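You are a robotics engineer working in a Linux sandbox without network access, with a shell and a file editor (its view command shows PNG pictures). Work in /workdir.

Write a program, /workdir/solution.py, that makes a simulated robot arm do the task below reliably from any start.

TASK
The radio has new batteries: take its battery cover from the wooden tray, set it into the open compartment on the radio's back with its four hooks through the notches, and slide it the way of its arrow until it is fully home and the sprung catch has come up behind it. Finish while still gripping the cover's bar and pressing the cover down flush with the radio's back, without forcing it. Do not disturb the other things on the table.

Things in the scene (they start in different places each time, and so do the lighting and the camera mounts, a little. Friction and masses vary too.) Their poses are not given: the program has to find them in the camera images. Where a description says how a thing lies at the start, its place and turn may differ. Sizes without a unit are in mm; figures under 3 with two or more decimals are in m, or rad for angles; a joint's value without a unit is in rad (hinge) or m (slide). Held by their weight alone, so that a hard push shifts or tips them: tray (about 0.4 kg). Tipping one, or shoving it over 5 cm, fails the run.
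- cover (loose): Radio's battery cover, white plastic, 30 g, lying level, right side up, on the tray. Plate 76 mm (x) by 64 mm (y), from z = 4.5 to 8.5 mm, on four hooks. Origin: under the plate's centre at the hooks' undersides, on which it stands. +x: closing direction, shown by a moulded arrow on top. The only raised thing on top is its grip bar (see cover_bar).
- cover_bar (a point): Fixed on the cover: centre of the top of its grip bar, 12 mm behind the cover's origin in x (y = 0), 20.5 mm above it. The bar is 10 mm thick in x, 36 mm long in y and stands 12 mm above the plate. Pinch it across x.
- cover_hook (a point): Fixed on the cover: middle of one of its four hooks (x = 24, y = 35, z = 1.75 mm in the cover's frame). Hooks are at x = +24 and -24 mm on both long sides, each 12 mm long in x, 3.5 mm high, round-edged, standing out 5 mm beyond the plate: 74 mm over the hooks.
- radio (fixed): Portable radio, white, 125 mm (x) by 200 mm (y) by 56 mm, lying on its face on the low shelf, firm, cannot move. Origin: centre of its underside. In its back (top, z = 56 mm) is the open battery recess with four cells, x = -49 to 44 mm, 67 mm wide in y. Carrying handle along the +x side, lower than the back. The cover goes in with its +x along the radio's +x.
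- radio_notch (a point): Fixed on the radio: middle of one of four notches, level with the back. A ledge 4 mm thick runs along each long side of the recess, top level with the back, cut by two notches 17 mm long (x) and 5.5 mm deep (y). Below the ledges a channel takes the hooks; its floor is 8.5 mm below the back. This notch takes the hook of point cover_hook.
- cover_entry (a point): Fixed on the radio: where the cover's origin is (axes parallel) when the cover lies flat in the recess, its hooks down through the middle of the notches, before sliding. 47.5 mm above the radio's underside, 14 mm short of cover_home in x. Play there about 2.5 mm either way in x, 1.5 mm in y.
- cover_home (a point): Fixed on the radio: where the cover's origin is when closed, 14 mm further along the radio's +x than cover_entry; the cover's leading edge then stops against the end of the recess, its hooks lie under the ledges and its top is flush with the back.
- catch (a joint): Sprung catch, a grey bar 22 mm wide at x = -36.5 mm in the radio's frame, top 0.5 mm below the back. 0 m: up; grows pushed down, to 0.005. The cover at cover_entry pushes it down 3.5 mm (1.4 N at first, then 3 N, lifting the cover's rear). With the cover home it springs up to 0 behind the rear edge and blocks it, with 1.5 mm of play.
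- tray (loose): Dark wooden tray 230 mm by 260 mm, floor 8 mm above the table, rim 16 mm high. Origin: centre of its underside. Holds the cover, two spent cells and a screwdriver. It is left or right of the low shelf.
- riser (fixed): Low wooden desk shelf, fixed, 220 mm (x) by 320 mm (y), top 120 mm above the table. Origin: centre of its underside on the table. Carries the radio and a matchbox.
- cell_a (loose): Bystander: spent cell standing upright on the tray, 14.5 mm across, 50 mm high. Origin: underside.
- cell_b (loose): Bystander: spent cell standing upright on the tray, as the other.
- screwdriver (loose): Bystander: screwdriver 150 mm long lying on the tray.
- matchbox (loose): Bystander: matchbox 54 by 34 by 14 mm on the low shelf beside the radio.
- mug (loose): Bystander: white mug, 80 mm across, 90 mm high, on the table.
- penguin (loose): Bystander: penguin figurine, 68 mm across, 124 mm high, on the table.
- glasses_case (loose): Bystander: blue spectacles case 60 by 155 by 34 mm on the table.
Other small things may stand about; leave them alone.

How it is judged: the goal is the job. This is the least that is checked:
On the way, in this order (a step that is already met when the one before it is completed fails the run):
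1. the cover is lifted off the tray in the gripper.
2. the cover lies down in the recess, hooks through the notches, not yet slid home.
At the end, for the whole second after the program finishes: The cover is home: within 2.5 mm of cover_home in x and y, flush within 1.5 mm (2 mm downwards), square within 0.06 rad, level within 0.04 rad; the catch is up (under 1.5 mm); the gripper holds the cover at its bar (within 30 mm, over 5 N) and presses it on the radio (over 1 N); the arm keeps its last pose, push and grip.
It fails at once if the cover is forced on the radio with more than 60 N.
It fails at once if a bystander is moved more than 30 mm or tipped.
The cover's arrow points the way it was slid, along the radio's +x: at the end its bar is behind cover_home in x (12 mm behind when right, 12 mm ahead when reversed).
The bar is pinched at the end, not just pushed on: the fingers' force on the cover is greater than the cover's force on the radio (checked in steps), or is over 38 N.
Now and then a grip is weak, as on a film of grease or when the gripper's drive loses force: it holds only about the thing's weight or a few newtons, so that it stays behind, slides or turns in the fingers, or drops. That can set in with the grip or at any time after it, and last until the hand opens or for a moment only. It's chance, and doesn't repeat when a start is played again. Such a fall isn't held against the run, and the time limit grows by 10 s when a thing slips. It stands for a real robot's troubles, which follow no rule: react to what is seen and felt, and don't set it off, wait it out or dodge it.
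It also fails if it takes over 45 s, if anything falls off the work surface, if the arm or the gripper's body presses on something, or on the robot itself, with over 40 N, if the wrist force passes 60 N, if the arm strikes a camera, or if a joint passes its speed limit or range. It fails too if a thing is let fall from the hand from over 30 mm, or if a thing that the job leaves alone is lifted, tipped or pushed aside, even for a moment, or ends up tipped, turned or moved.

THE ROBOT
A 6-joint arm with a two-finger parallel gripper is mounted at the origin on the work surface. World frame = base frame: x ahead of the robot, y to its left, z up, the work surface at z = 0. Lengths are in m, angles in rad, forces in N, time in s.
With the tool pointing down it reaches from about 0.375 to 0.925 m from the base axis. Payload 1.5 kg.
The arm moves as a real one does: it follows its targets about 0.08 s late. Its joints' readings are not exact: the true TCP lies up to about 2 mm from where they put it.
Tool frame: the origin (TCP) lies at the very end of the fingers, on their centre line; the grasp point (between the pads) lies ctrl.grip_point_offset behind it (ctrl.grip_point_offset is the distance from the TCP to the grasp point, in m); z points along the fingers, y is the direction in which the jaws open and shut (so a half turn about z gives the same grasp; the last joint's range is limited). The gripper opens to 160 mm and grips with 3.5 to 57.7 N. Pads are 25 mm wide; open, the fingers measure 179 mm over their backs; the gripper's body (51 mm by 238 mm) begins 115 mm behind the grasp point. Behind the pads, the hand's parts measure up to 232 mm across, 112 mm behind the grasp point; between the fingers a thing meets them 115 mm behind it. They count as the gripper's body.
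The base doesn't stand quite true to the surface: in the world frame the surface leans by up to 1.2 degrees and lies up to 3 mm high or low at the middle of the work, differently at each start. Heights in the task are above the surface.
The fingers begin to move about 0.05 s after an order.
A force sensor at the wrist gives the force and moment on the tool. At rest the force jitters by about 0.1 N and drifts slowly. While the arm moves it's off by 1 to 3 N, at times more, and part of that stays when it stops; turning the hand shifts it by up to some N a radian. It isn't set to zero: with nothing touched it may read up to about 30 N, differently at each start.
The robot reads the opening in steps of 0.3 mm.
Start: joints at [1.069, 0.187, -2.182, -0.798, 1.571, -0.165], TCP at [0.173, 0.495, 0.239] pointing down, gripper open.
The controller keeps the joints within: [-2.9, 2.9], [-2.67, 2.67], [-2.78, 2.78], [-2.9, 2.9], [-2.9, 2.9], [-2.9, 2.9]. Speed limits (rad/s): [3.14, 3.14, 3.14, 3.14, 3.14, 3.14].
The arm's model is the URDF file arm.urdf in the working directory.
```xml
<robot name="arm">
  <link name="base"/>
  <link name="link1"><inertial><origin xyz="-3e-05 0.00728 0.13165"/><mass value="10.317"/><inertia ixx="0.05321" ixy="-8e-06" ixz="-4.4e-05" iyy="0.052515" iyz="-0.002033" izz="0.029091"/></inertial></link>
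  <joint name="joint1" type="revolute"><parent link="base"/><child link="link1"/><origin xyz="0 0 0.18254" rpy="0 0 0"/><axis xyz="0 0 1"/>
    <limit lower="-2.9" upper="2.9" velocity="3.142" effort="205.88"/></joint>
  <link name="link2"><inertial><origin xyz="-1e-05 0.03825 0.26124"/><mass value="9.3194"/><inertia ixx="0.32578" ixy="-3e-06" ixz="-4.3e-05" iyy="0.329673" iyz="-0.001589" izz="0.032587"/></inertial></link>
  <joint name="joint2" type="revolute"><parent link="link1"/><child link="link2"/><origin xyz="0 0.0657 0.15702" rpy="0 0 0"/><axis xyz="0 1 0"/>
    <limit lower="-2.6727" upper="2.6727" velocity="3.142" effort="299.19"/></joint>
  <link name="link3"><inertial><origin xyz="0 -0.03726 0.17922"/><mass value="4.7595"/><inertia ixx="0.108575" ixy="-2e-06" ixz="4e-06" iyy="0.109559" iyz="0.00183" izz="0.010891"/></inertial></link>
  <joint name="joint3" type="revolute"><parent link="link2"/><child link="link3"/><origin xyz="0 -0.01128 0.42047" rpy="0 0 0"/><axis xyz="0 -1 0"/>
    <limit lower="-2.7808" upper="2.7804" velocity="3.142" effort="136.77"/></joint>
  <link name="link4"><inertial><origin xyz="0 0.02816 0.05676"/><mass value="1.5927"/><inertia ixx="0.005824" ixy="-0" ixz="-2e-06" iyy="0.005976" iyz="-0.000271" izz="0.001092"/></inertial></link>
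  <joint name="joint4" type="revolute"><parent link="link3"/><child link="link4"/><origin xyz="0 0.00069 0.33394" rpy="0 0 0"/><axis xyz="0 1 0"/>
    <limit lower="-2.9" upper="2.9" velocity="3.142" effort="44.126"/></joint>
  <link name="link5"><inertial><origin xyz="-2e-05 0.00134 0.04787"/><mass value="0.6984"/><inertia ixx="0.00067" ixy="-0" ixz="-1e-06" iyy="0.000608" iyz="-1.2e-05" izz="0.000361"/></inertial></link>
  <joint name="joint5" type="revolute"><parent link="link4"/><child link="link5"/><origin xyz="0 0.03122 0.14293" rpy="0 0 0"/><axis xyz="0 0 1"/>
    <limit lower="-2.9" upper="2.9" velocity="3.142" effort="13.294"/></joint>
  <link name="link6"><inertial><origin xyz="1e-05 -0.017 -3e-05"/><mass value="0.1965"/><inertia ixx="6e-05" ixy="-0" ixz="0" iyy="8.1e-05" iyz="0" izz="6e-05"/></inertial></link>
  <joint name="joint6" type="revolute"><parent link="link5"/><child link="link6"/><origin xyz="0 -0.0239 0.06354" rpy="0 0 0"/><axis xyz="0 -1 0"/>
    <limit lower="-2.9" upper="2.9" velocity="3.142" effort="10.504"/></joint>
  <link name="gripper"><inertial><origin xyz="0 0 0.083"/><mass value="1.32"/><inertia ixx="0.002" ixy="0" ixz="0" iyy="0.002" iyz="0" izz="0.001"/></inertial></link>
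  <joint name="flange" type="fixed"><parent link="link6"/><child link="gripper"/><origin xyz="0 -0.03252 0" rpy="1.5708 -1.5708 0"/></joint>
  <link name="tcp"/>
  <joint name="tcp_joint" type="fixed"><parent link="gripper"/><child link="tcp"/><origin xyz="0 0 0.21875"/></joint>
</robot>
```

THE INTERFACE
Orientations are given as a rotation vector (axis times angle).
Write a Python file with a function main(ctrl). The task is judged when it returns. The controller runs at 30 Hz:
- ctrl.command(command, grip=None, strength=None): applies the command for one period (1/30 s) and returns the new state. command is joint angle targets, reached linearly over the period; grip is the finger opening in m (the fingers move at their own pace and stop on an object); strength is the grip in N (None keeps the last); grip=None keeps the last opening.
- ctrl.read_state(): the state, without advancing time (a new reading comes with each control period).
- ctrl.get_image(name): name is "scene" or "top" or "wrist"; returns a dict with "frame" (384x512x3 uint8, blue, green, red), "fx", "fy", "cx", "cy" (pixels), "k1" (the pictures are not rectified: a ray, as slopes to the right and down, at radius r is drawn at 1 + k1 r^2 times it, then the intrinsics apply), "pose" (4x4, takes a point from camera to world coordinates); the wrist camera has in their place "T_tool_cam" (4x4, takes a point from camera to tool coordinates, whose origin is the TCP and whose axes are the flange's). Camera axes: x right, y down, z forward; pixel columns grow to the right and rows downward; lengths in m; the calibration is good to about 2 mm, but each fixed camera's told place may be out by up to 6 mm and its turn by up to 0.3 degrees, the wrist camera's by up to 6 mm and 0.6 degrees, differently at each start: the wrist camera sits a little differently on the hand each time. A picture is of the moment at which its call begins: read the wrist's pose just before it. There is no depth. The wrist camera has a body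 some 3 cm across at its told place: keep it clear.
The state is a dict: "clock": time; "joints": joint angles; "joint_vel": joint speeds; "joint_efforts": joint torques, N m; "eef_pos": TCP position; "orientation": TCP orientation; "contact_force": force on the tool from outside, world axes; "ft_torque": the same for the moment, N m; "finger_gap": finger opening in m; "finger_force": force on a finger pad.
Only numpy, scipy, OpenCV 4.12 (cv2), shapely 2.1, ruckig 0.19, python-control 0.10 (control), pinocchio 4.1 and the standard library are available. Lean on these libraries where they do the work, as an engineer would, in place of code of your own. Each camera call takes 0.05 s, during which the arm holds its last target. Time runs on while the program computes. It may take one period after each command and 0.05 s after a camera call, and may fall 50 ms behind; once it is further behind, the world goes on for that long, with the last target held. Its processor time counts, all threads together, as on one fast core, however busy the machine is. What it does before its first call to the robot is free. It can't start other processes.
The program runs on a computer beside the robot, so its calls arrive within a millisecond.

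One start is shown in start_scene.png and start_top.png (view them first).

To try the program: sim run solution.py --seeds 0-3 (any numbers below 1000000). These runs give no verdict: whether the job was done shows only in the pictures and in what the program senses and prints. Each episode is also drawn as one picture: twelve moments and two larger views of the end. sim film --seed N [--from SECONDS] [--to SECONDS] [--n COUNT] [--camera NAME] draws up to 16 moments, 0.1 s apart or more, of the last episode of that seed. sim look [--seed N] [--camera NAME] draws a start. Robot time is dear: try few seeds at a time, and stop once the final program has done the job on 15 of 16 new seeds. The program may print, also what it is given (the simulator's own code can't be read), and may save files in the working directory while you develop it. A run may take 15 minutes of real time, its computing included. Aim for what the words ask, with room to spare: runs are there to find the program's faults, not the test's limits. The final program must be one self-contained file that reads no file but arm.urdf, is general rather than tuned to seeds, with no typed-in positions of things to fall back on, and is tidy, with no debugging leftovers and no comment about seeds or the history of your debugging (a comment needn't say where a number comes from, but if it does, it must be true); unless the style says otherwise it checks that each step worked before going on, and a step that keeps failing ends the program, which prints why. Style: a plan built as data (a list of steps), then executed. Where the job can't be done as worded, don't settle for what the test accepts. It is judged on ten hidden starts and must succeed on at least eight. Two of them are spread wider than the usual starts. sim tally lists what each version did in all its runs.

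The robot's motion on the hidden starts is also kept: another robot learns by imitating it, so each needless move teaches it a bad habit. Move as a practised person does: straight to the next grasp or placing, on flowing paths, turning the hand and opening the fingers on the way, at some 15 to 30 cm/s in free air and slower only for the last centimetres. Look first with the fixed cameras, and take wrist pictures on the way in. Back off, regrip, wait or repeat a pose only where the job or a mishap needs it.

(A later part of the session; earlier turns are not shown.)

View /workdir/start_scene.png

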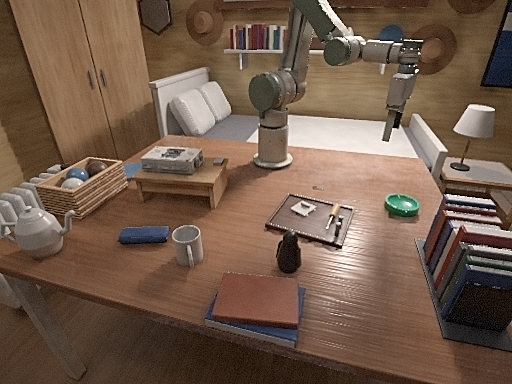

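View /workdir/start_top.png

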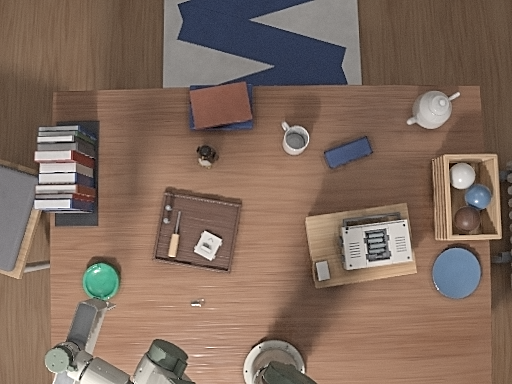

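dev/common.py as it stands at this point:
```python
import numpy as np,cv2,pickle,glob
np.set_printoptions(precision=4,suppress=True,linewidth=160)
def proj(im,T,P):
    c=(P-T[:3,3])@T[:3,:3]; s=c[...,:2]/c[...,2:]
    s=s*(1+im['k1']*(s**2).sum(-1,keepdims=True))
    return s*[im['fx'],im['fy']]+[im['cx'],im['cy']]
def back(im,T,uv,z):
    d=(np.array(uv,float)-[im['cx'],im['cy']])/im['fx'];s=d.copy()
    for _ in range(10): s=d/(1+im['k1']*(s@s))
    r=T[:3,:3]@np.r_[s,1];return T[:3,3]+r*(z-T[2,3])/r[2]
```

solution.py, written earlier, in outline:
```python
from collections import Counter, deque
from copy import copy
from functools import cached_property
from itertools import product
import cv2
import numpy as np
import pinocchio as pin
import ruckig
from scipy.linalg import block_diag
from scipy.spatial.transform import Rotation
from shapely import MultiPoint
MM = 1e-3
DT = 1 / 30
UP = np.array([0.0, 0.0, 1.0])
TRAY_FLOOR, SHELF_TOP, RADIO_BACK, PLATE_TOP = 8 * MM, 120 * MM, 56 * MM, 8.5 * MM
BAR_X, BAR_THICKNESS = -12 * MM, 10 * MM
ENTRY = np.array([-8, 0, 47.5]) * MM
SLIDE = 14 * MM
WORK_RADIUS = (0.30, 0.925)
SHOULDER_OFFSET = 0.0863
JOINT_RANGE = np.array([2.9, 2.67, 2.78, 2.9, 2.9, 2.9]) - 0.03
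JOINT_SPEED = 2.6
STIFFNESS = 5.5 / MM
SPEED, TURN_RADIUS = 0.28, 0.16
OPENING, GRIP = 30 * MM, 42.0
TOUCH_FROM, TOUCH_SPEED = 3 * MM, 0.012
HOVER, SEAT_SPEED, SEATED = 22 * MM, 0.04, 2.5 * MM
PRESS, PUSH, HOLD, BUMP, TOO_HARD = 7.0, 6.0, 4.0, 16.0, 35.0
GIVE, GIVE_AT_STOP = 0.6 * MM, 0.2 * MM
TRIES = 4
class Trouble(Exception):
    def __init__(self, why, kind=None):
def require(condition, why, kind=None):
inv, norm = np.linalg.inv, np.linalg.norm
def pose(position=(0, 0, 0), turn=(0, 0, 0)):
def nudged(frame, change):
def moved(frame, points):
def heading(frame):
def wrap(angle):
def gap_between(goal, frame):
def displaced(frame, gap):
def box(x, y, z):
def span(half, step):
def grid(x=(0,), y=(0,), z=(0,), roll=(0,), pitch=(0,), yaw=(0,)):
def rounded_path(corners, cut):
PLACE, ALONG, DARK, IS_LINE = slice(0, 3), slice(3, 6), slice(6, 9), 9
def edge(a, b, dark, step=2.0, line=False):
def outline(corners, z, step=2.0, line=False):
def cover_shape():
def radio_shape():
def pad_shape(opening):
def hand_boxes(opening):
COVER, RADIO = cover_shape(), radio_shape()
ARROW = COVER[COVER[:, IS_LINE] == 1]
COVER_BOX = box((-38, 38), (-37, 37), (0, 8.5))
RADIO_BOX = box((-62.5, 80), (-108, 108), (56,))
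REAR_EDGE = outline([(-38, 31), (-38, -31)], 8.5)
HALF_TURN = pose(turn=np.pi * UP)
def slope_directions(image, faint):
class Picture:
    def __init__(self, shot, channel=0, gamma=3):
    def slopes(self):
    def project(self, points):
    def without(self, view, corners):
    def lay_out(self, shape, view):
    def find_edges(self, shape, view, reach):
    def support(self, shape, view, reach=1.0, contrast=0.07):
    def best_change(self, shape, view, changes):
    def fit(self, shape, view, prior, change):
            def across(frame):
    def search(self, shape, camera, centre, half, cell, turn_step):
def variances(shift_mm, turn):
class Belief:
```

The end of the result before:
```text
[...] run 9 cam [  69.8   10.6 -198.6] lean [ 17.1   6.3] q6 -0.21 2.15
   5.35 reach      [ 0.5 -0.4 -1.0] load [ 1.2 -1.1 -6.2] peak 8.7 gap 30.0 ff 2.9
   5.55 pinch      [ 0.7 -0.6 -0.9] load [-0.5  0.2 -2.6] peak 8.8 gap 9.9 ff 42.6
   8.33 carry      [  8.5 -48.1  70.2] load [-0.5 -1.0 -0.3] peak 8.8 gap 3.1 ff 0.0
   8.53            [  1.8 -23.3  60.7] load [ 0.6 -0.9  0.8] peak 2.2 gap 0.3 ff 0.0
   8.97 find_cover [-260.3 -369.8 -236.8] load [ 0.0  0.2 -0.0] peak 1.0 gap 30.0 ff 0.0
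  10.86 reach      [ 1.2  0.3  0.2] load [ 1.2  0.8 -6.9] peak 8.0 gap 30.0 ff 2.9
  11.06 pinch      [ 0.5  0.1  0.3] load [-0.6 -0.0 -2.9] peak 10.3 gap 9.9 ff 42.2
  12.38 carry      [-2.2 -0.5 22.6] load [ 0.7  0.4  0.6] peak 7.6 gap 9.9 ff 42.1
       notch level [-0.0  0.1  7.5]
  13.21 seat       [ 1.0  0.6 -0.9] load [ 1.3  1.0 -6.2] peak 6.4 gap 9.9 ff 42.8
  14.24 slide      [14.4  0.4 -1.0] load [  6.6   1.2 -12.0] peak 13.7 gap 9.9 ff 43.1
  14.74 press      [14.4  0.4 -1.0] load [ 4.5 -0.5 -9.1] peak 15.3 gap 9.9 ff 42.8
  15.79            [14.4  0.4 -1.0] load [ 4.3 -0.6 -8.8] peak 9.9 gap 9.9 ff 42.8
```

```bash
cd /workdir; python3 dev/show.py 8 | grep -A1 PIC | cut -c1-200; cat > dev/arrow.py <<'E'
import sys;sys.path[:0]=['dev','.']
from common import *
import solution as S
np.set_printoptions(precision=2)
for k in sys.argv[1:]:
  log=pickle.load(open(f'data/run_{k}.pkl','rb'))
  for i,e in enumerate(log[:-1]):
    if e[0]=='img' and e[1]=='wrist' and e[4]:
        _,_,s,im,n=e
        if not n['held']: n=log[i+1][-1]
        P=n['poses'];T=S.pose(s['eef_pos'],s['orientation']);C=S.inv(P['camera']);pic=S.Picture(im)
        for b in S.hand_boxes(s['finger_gap']):pic=pic.without(C,b)
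        V=C@(np.eye(4) if n['held'] else S.inv(T))@P['cover'];_,_,c,o=pic.find_edges(S.ARROW,V,1.);c2=pic.find_edges(S.ARROW,V@S.HALF_TURN,1.)[2]
        print(k,'%.2f'%s['clock'],n['step'],'sup %.2f back %.2f'%(pic.support(S.ARROW,V),pic.support(S.ARROW,V@S.HALF_TURN)),'contrast %.2f off %.2f'%(np.median(c),np.median(abs(o))),'outline %.2f'%pic.support(S.COVER,V))
E
python3 dev/arrow.py 1 2 3 4 5 6 7 8 9
```

View /tmp/a.png

```text
PIC 2.23 ('cam', array([-0.0, -0.1, -0.0, -0.5,  0.2, -0.2])) ('cov', array([-6.6, -1.8, -1.0, -2.0,  1.7, -7.1])) ('rad', array([-5.4, -1.3,  0.0, -2.0,  1.7,  0.0])) 
   sd [  1.0   0.9   0.5   4.0   4.2   2.7   0.6   1.0   1.9   9.4  11.6   5.5   4.3   4.3   4.2   9.4  11.7  50.0]
--
PIC 2.55 ('cam', array([ 0.5,  0.7,  0.2,  3.0, -3.1,  1.3])) ('cov', array([-0.6, -0.6,  0.2,  0.1,  3.2, -2.3])) ('rad', array([-0.1, -0.5,  0.2,  0.1,  3.1, -0.0])) 
   sd [  0.7   0.8   0.5   3.0   3.0   2.6   0.4   0.7   1.2   8.7  11.1   4.3   4.3   4.2   4.0   8.8  11.2  50.0]
--
PIC 4.10 ('cam', array([ 0.0, -0.1,  0.0, -0.2, -0.1, -0.2])) ('cov', array([-0.0, -0.0, -0.3,  0.1, -0.9,  0.1])) ('rad', array([ 0.0,  0.1,  0.5, -0.7,  0.1,  0.0])) 
   sd [  0.7   0.7   0.5   2.6   2.9   2.2   0.2   0.6   0.8   8.5   2.0   1.8   4.3   4.2   3.9   8.4  11.2  50.0]
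--
PIC 6.42 ('cam', array([-0.0,  0.3,  0.0,  0.3,  0.1,  1.2])) ('cov', array([ 1.6, -0.1,  1.8,  0.0, 91.3, -0.4])) ('rad', array([ 2.1,  0.0,  1.8, -3.3,  2.3,  0.9])) 
   sd [  0.7   0.7   0.5   2.5   2.9   2.1   0.2   0.6   1.0  31.3   2.0   1.8   0.6   0.7   0.8   3.9   8.8   2.9]
--
PIC 6.73 ('cam', array([-0.2,  0.0,  0.0,  0.1,  1.0,  0.0])) ('cov', array([ 0.0, -0.0,  0.1, -0.0,  1.0, -0.0])) ('rad', array([ 0.0,  0.6,  0.1, -0.7,  0.5,  0.3])) 
   sd [  0.6   0.7   0.5   2.4   2.8   2.1   0.2   0.6   1.0  31.3   2.0   1.8   0.4   0.6   0.6   3.4   6.7   2.5]
--
PIC 8.85 ('cam', array([ 0.0, -0.0,  0.0, -0.1, -0.2, -0.0])) ('cov', array([ 465.7, -306.1,  161.3, 2275.3, 2073.5, -118.3])) ('rad', array([-1.3, -4.1, -0.1,  0.1, -0.3, -1.0])) 
   sd [  0.6   0.7   0.5   2.4   2.8   2.1   2.0   2.0   3.0   5.0   5.0  10.0   0.4   0.6   0.6   3.3   5.7   2.6]
--
PIC 9.10 ('cam', array([ 0.0, -0.1, -0.0, -0.3, -0.1,  0.0])) ('cov', array([ 0.0, -0.1, -0.3,  0.6,  1.0,  0.9])) ('rad', array([ 0.0, -0.0,  0.0, -0.1, -0.2,  0.0])) 
   sd [ 0.6  0.7  0.5  2.3  2.7  2.0  0.3  0.7  1.2  4.9  4.9  4.5  0.4  0.6  0.6  3.3  5.7  2.5]
--
PIC 12.12 ('cam', array([ 0.0,  0.0,  0.0,  0.0,  0.0, -0.0])) ('cov', array([ 0.0,  0.0,  0.0,  0.0,  0.0,  0.0])) ('rad', array([ 0.0,  0.0,  0.0, -0.0,  0.0,  0.0])) 
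   sd [ 0.6  0.7  0.5  2.3  2.7  2.0  0.2  0.8  1.2  5.3  2.0  2.0  0.4  0.6  0.6  3.3  5.7  2.5]
--
PIC 13.17 ('cam', array([ 0.0,  0.0,  0.0,  0.0,  0.0, -0.0])) ('cov', array([ 0.0,  0.0,  0.0,  0.0,  0.0,  0.0])) ('rad', array([ 0.0,  0.0,  0.0, -0.0,  0.0,  0.0])) 
   sd [ 0.6  0.7  0.5  2.3  2.7  2.0  0.2  0.8  1.2  5.3  2.0  2.0  0.4  0.6  0.6  3.3  5.7  2.5]
1 3.60 reach sup 1.00 back 0.06 contrast 0.33 off 0.18 outline 1.00
1 3.92 reach sup 1.00 back 0.00 contrast 0.35 off 0.12 outline 1.00
1 5.47 carry sup 1.00 back 0.00 contrast 0.27 off 0.16 outline 1.00
1 7.55 carry sup 1.00 back 0.00 contrast 0.29 off 0.15 outline 0.64
1 7.87 carry sup 1.00 back 0.00 contrast 0.28 off 0.17 outline 0.98
1 10.22 press sup 1.00 back 0.00 contrast 0.28 off 0.22 outline 0.65
2 1.87 reach sup 1.00 back 0.12 contrast 0.34 off 0.04 outline 1.00
2 2.18 reach sup 1.00 back 0.00 contrast 0.34 off 0.03 outline 1.00
2 3.80 carry sup 1.00 back 0.00 contrast 0.28 off 0.80 outline 0.94
2 6.52 carry sup 1.00 back 0.00 contrast 0.24 off 0.34 outline 0.81
2 6.83 carry sup 1.00 back 0.00 contrast 0.24 off 0.47 outline 0.94
2 9.12 press sup 1.00 back 0.00 contrast 0.24 off 0.48 outline 0.69
3 3.77 reach sup 1.00 back 0.12 contrast 0.35 off 0.11 outline 1.00
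3 4.12 reach sup 1.00 back 0.00 contrast 0.37 off 0.15 outline 1.00
3 5.70 carry sup 0.88 back 0.00 contrast 0.30 off 0.92 outline 0.95
3 8.38 carry sup 1.00 back 0.00 contrast 0.29 off 0.33 outline 0.83
3 8.70 carry sup 0.88 back 0.00 contrast 0.28 off 0.42 outline 0.97
3 10.95 press sup 1.00 back 0.00 contrast 0.26 off 0.31 outline 0.67
4 1.75 reach sup 1.00 back 0.06 contrast 0.35 off 0.12 outline 1.00
4 2.07 reach sup 1.00 back 0.00 contrast 0.35 off 0.23 outline 1.00
4 4.15 reach sup 1.00 back 0.00 contrast 0.32 off 0.10 outline 1.00
4 4.23 reach sup 1.00 back 0.00 contrast 0.31 off 0.20 outline 1.00
4 5.75 carry sup 1.00 back 0.00 contrast 0.29 off 0.20 outline 1.00
4 8.67 carry sup 1.00 back 0.00 contrast 0.28 off 0.22 outline 0.94
4 8.98 carry sup 1.00 back 0.00 contrast 0.29 off 0.22 outline 0.78
4 11.90 press sup 1.00 back 0.00 contrast 0.30 off 0.26 outline 0.85
5 3.23 reach sup 1.00 back 0.06 contrast 0.35 off 0.07 outline 1.00
5 3.54 reach sup 1.00 back 0.00 contrast 0.35 off 0.06 outline 1.00
5 5.09 carry sup 1.00 back 0.00 contrast 0.26 off 0.16 outline 1.00
5 7.01 reach sup 1.00 back 0.31 contrast 0.29 off 0.05 outline 1.00
5 8.16 reach sup 1.00 back 0.06 contrast 0.34 off 0.07 outline 1.00
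5 8.47 reach sup 1.00 back 0.00 contrast 0.34 off 0.11 outline 1.00
5 9.99 carry sup 1.00 back 0.00 contrast 0.31 off 0.36 outline 1.00
5 11.68 carry sup 1.00 back 0.00 contrast 0.31 off 0.17 outline 0.39
5 11.99 carry sup 1.00 back 0.00 contrast 0.31 off 0.19 outline 0.82
5 14.51 press sup 1.00 back 0.00 contrast 0.32 off 0.09 outline 0.82
6 2.39 reach sup 1.00 back 0.19 contrast 0.35 off 0.03 outline 1.00
6 2.74 reach sup 1.00 back 0.06 contrast 0.35 off 0.08 outline 1.00
6 4.33 carry sup 1.00 back 0.00 contrast 0.28 off 0.33 outline 1.00
6 6.38 carry sup 0.00 back 0.00 contrast 0.01 off 0.64 outline 0.00
6 7.09 reach sup 1.00 back 0.00 contrast 0.32 off 0.13 outline 1.00
6 7.33 reach sup 1.00 back 0.00 contrast 0.32 off 0.15 outline 1.00
6 7.48 reach sup 1.00 back 0.00 contrast 0.33 off 0.14 outline 1.00
6 9.27 carry sup 1.00 back 0.00 contrast 0.25 off 0.39 outline 1.00
6 9.45 carry sup 1.00 back 0.00 contrast 0.25 off 0.28 outline 0.77
6 9.77 carry sup 1.00 back 0.00 contrast 0.26 off 0.22 outline 0.89
6 12.08 press sup 1.00 back 0.00 contrast 0.24 off 0.21 outline 0.63
7 3.82  sup 1.00 back 0.06 contrast 0.32 off 0.08 outline 1.00
7 4.17 reach sup 1.00 back 0.06 contrast 0.35 off 0.14 outline 1.00
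7 4.62 reach sup 1.00 back 0.00 contrast 0.33 off 0.11 outline 1.00
7 6.17 carry sup 1.00 back 0.00 contrast 0.28 off 0.65 outline 1.00
7 8.68 carry sup 1.00 back 0.00 contrast 0.27 off 0.37 outline 0.49
7 9.00 carry sup 0.94 back 0.00 contrast 0.29 off 0.45 outline 0.93
7 11.32 press sup 1.00 back 0.00 contrast 0.26 off 0.37 outline 0.55
8 2.23 reach sup 1.00 back 0.31 contrast 0.32 off 0.09 outline 1.00
8 2.55 reach sup 1.00 back 0.12 contrast 0.32 off 0.07 outline 1.00
8 4.10 carry sup 1.00 back 0.00 contrast 0.24 off 0.39 outline 1.00
8 6.42 carry sup 0.06 back 0.00 contrast 0.00 off 1.00 outline 0.36
8 6.73 carry sup 1.00 back 0.00 contrast 0.27 off 0.52 outline 0.80
8 8.85 reach sup 1.00 back 0.12 contrast 0.30 off 0.35 outline 0.96
8 9.10 reach sup 1.00 back 0.12 contrast 0.31 off 0.35 outline 0.95
8 12.12 press sup 1.00 back 0.00 contrast 0.26 off 0.22 outline 0.68
9 3.98 reach sup 1.00 back 0.19 contrast 0.31 off 0.15 outline 1.00
9 4.30 reach sup 1.00 back 0.06 contrast 0.29 off 0.05 outline 1.00
9 5.92 carry sup 1.00 back 0.00 contrast 0.31 off 0.32 outline 1.00
9 8.97 reach sup 1.00 back 0.00 contrast 0.33 off 0.33 outline 0.98
9 9.36 reach sup 1.00 back 0.12 contrast 0.32 off 0.32 outline 0.97
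9 9.84 reach sup 1.00 back 0.06 contrast 0.35 off 0.34 outline 0.96
9 11.43 carry sup 1.00 back 0.00 contrast 0.32 off 0.72 outline 0.92
9 11.91 carry sup 1.00 back 0.00 contrast 0.31 off 0.81 outline 0.27
9 12.22 carry sup 1.00 back 0.00 contrast 0.30 off 0.65 outline 0.90
9 14.74 press sup 0.94 back 0.00 contrast 0.30 off 0.75 outline 0.70
```

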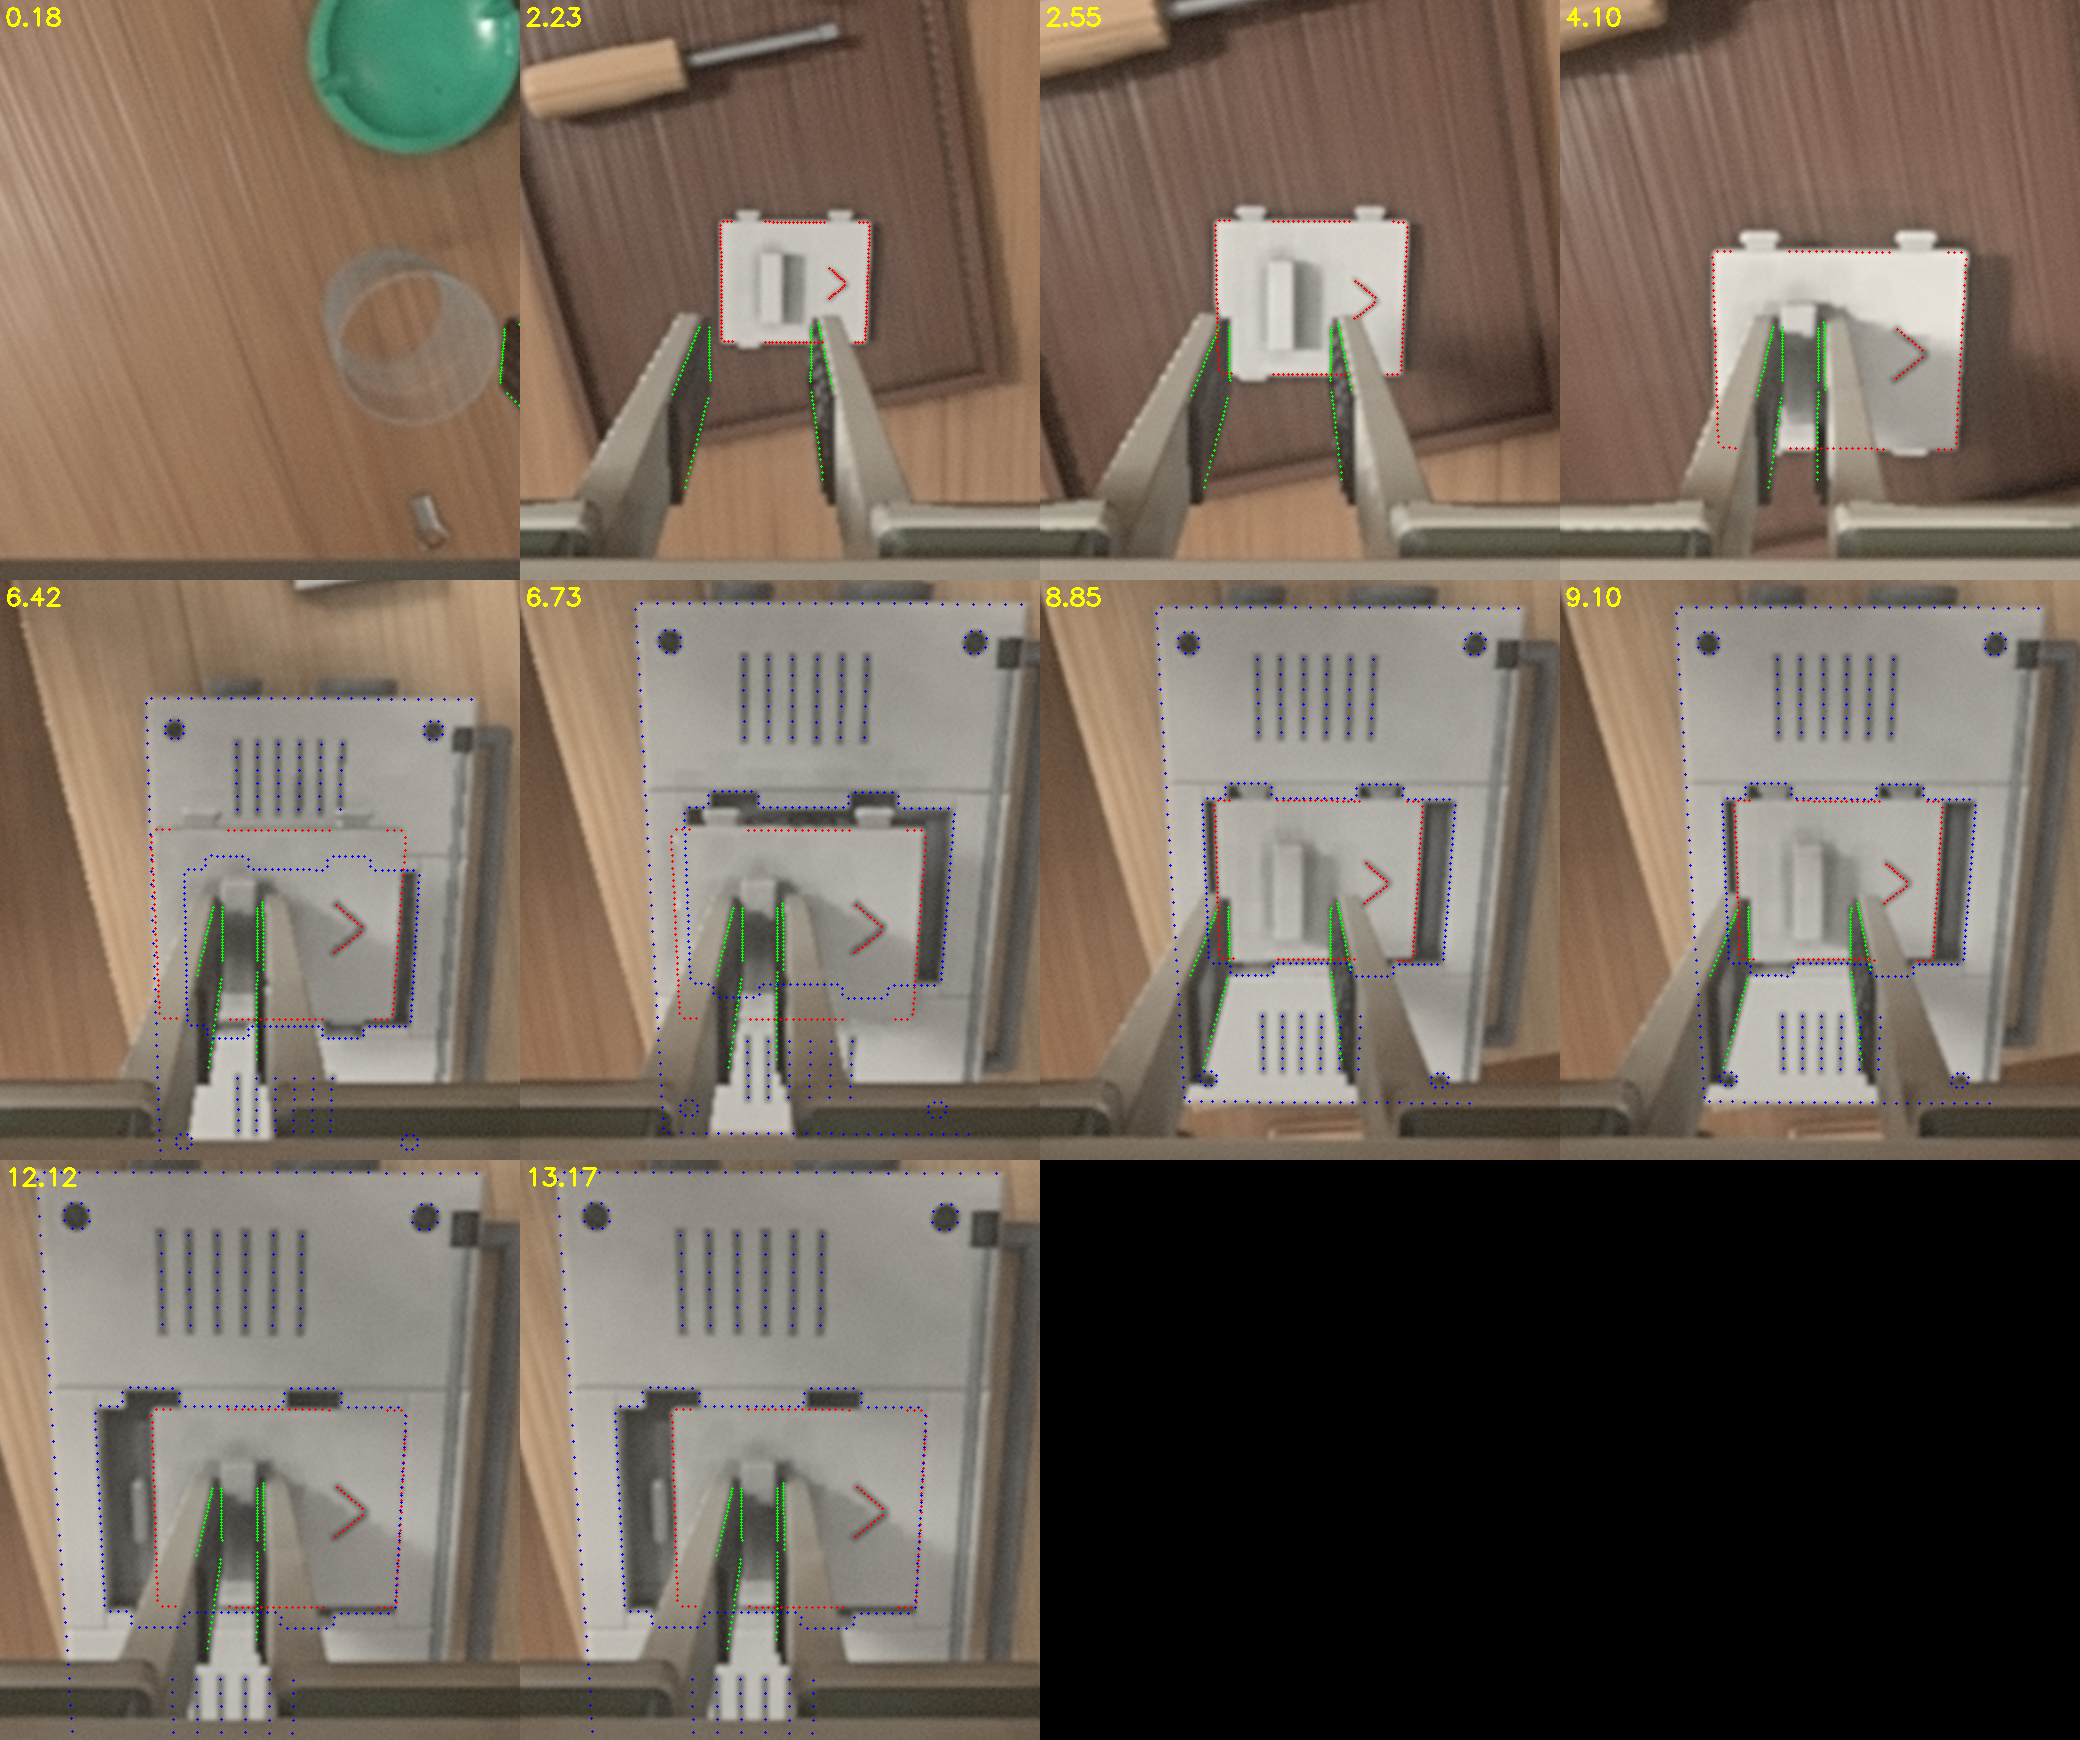

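```bash
cd /workdir; python3 dev/show.py 8 3.6 | grep -v "PIC\|sd" | awk '$1<7.7{printf "%s:%s/%s ",$1,$(NF-2),$NF}'; echo; python3 dev/show.py 8 6.8 | grep -v "PIC\|sd" | awk '$1<7.7' | cut -c1-130; sim tally
```

```text
3.60:29.3/1.9 3.63:25.6/1.2 3.67:20.5/1.4 3.70:14.3/1.4 3.73:9.9/42.2 3.77:9.9/42.2 3.80:9.9/42.2 3.83:9.9/42.2 3.87:9.9/42.2 3.90:9.9/42.1 3.93:9.9/42.0 3.97:9.9/42.0 4.00:9.9/42.0 4.03:9.9/42.0 4.07:9.9/42.0 4.10:9.9/42.0 4.18:9.9/42.0 4.22:9.9/42.0 4.25:9.9/42.0 4.28:9.5/42.0 4.32:9.9/42.0 4.35:9.9/42.0 4.38:9.9/42.0 4.42:9.9/42.0 4.45:9.9/42.0 4.48:9.9/42.0 4.52:9.9/42.0 4.55:9.9/42.0 4.58:9.5/42.6 4.62:9.9/13.4 4.65:9.9/4.3 4.68:9.9/2.0 4.72:9.9/1.7 4.75:9.9/1.6 4.78:9.5/42.0 4.82:9.5/42.0 4.85:9.5/42.0 4.88:9.5/42.0 4.92:9.5/42.0 4.95:9.5/42.0 4.98:9.5/42.0 5.02:9.5/42.0 5.05:9.5/42.0 5.08:9.5/42.0 5.12:9.5/42.0 5.15:9.5/42.0 5.18:9.5/42.0 5.22:9.5/42.0 5.25:9.5/42.0 5.28:9.5/42.0 5.32:9.5/42.0 5.35:9.5/42.0 5.38:9.5/42.0 5.42:9.5/42.0 5.45:9.5/42.0 5.48:9.5/42.0 5.52:9.5/42.0 5.55:9.5/42.0 5.58:9.5/42.0 5.62:9.5/42.0 5.65:9.5/42.0 5.68:9.5/42.0 5.72:9.5/42.0 5.75:9.5/42.0 5.78:9.5/42.0 5.82:9.5/42.0 5.85:9.5/42.0 5.88:9.5/42.0 5.92:9.5/42.0 5.95:9.5/42.0 5.98:9.5/42.0 6.02:9.5/42.0 6.05:9.5/42.0 6.08:9.5/42.0 6.12:9.5/42.0 6.15:9.5/42.0 6.18:9.5/42.0 6.22:9.5/42.0 6.25:9.5/42.0 6.28:9.5/42.0 6.32:9.5/42.0 6.35:9.5/42.0 6.38:9.5/42.0 6.42:9.5/42.0 6.50:9.5/42.0 6.53:9.5/42.0 6.57:9.5/42.0 6.60:9.5/42.0 6.63:9.5/42.0 6.67:9.5/42.0 6.70:9.5/42.0 6.73:9.5/42.0 6.82:9.5/42.0 6.85:9.5/42.0 6.88:9.5/42.0 6.92:9.5/42.0 6.95:9.5/42.0 6.98:9.5/42.0 7.02:9.5/42.0 7.05:9.5/42.0 7.08:9.5/42.0 7.12:9.5/42.0 7.15:9.5/42.0 7.18:9.5/42.0 7.22:9.5/42.0 7.25:9.5/42.0 7.28:9.5/42.0 7.32:9.5/42.0 7.35:9.5/42.0 7.38:9.5/42.0 7.42:9.5/42.0 7.45:9.5/42.0 7.48:9.5/42.0 7.52:9.5/42.0 7.55:9.5/42.0 7.58:9.5/42.0 7.62:9.5/42.0 7.65:9.5/42.0 7.68:9.5/42.0 
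6.82 carry  v0.08 [-2.5  2.1 24.5] [ 15.5   3.7   0.7] aim [ 0.0  0.0  0.0] load [-1.1 -1.0  0.8] M [ 28.8 -22.6  -0.3] gap 9.5 ff
6.85 carry  v0.05 [-3.0  2.1 22.8] [ 14.2   5.5   0.4] aim [ 0.0  0.0  0.0] load [ 1.2 -0.8  2.2] M [32.4 -2.3 -3.2] gap 9.5 ff 42
6.88 carry  v0.04 [-2.3  1.2 22.6] [ 9.6  3.5 -0.0] aim [ 0.0  0.0  0.0] load [ 1.1  0.1  0.2] M [20.7 -3.4 -2.8] gap 9.5 ff 42.0
6.92 seat   v0.05 [-1.8 -4.1 22.7] [ 6.0  0.0 -0.1] aim [-0.0 -0.2 21.4] load [-1.4  0.2 -1.2] M [ 18.6 -24.2  -0.7] gap 9.5 ff 42
6.95 seat   v0.02 [-1.4 -4.5 22.3] [ 3.4 -0.5 -0.4] aim [-0.0 -0.1 21.0] load [-0.2  0.3 -0.0] M [ 20.2 -16.0  -2.0] gap 9.5 ff 42
6.98 seat   v0.01 [-1.5 -4.5 21.8] [ 0.9  0.2 -1.6] aim [-0.0 -0.1 20.5] load [ 1.1  1.1  0.2] M [11.3 -6.4 -3.5] gap 9.5 ff 42.0
7.02 seat   v0.04 [-1.1 -3.3 21.6] [-0.1  0.0 -2.0] aim [-0.0 -0.1 20.1] load [ 0.5  0.8  0.2] M [10.9 -9.3 -3.1] gap 9.5 ff 42.0
7.05 seat   v0.08 [-0.2 -0.9 21.3] [ 0.6 -1.2 -0.1] aim [-0.0 -0.0 19.6] load [-0.7 -2.0  0.0] M [ 32.5 -16.4  -1.9] gap 9.5 ff 42
7.08 seat   v0.05 [  0.3   0.6  21.0] [ 0.8 -1.7  1.5] aim [-0.0 -0.0 18.3] load [-0.8 -2.1  0.2] M [ 42.3 -17.9  -1.5] gap 9.5 ff
7.12 seat   v0.01 [  0.3   0.6  20.7] [-0.2 -1.8  1.4] aim [-0.0 -0.0 17.0] load [ 0.1 -0.1  0.0] M [ 30.0 -12.4  -2.3] gap 9.5 ff
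7.15 seat   v0.02 [  0.5   0.0  20.2] [-1.7 -2.4  0.9] aim [-0.0 -0.0 15.6] load [ 0.3  1.2 -0.5] M [ 18.5 -10.0  -1.8] gap 9.5 ff
7.18 seat   v0.03 [ 0.9 -0.1 19.2] [-2.1 -3.1  0.8] aim [-0.0 -0.0 14.3] load [-0.3  0.6 -0.8] M [ 20.0 -14.0  -1.4] gap 9.5 ff 42
7.22 seat   v0.05 [ 0.9 -0.0 17.6] [-1.7 -2.9  0.9] aim [-0.0 -0.0 13.0] load [-0.4 -0.0 -0.0] M [ 24.3 -15.8  -0.7] gap 9.5 ff 42
7.25 seat   v0.06 [  0.6   0.1  15.7] [-1.1 -1.8  0.8] aim [-0.0 -0.0 11.6] load [ 0.3 -0.0  0.7] M [ 24.1 -14.5  -2.0] gap 9.5 ff
7.28 seat   v0.06 [  0.3   0.3  13.8] [-0.4 -0.6  0.7] aim [-0.0 -0.0 10.3] load [ 0.3  0.3  0.5] M [ 22.1 -12.5  -1.5] gap 9.5 ff
7.32 seat   v0.03 [ 0.5 -0.3 12.8] [-2.2 -1.2  1.0] aim [-0.0 -0.0  9.0] load [ 1.0  0.9 -3.9] M [ 6.0 -5.9  3.7] gap 9.5 ff 42.0
7.35 seat   v0.03 [ 1.0 -1.1 12.2] [-4.3 -2.4  0.2] aim [-0.0 -0.0  7.6] load [-0.6  2.0 -2.4] M [-28.6 -22.0  -2.3] gap 9.5 ff 42
7.38 seat   v0.04 [ 1.0 -1.4 10.8] [-4.9 -2.2 -0.4] aim [-0.0 -0.0  6.3] load [-1.0  2.8 -1.1] M [-44.9 -29.2  -7.8] gap 9.5 ff 42
7.42 seat   v0.05 [ 0.6 -1.4  9.1] [-4.7 -0.9 -0.5] aim [-0.0 -0.0  5.0] load [-0.4  2.9 -0.1] M [-58.7 -24.4  -9.8] gap 9.5 ff 42
7.45 seat   v0.05 [ 0.4 -1.4  7.5] [-4.9 -0.1 -0.7] aim [-0.0 -0.0  3.8] load [-0.1  2.8 -2.9] M [-74.4 -25.3  -9.2] gap 9.5 ff 42
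7.48 seat   v0.03 [ 0.8 -1.8  6.9] [-6.0 -1.7 -0.4] aim [-0.0 -0.0  2.8] load [  3.7   1.5 -10.0] M [ -7.9  68.4 -11.7] gap 9.5 ff
7.52 seat   v0.03 [ 1.8 -2.0  6.7] [-6.8 -4.8 -0.2] aim [-0.0  0.1  5.7] load [  4.9  -1.1 -16.1] M [ 49.4 120.4 -16.0] gap 9.5 ff
7.55        v0.01 [ 2.0 -2.2  6.4] [-7.3 -5.0 -0.2] aim [-0.0  0.1  5.7] load [  3.3   0.3 -16.6] M [  6.6  69.7 -13.3] gap 9.5 ff
7.58        v0.01 [ 1.9 -2.0  6.7] [-5.6 -4.9 -0.8] aim [-0.0  0.1  5.7] load [-1.6  3.3 -8.2] M [-48.8 -55.5  -1.2] gap 9.5 ff 42
7.62        v0.03 [ 1.2 -1.6  7.4] [-4.4 -2.6 -0.5] aim [-0.0  0.1  5.7] load [-0.9  3.7 -2.5] M [-47.5 -30.5  -3.2] gap 9.5 ff 42
7.65        v0.05 [-0.1 -1.2  8.1] [-4.4  1.2 -0.9] aim [-0.0  0.1  5.7] load [-1.5  4.6  2.3] M [-121.8  -55.2   -9.3] gap 9.5 ff
7.68 let_go v0.03 [-0.8 -1.1  9.0] [-3.8  2.7 -1.1] aim [-0.0  0.1  5.7] load [-0.7  4.7  3.0] M [-110.1  -34.5   -8.1] gap 9.5 ff
version 1, dev/probe0.py: 2 runs, on seeds 0-1; peak wrist force 0 N, highest fall 0 mm, largest shift of a thing to be left alone 0 mm
version 2, dev/probe1.py: 1 runs, on seeds 0; peak wrist force 9 N, highest fall 0 mm, largest shift of a thing to be left alone 0 mm
version 3, dev/rec.py: 4 runs, on seeds 1-4; peak wrist force 28 N, highest fall 0 mm, largest shift of a thing to be left alone 0 mm
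version 4, dev/f_a.py: 1 runs, on seeds 5; peak wrist force 13 N, highest fall 2 mm, largest shift of a thing to be left alone 0 mm
version 5, dev/f_b.py: 1 runs, on seeds 6; peak wrist force 15 N, highest fall 161 mm, largest shift of a thing to be left alone 0 mm
version 6, dev/f_c.py: 1 runs, on seeds 7; peak wrist force 14 N, highest fall 51 mm, largest shift of a thing to be left alone 0 mm
version 7, dev/f_d.py: 1 runs, on seeds 8; peak wrist force 13 N, highest fall 3 mm, largest shift of a thing to be left alone 0 mm
version 8, dev/f_e.py: 1 runs, on seeds 9; peak wrist force 17 N, highest fall 1 mm, largest shift of a thing to be left alone 0 mm
version 9, dev/f_f.py: 1 runs, on seeds 25; peak wrist force 15 N, highest fall 47 mm, largest shift of a thing to be left alone 0 mm
The program as it stands hasn't run.
```

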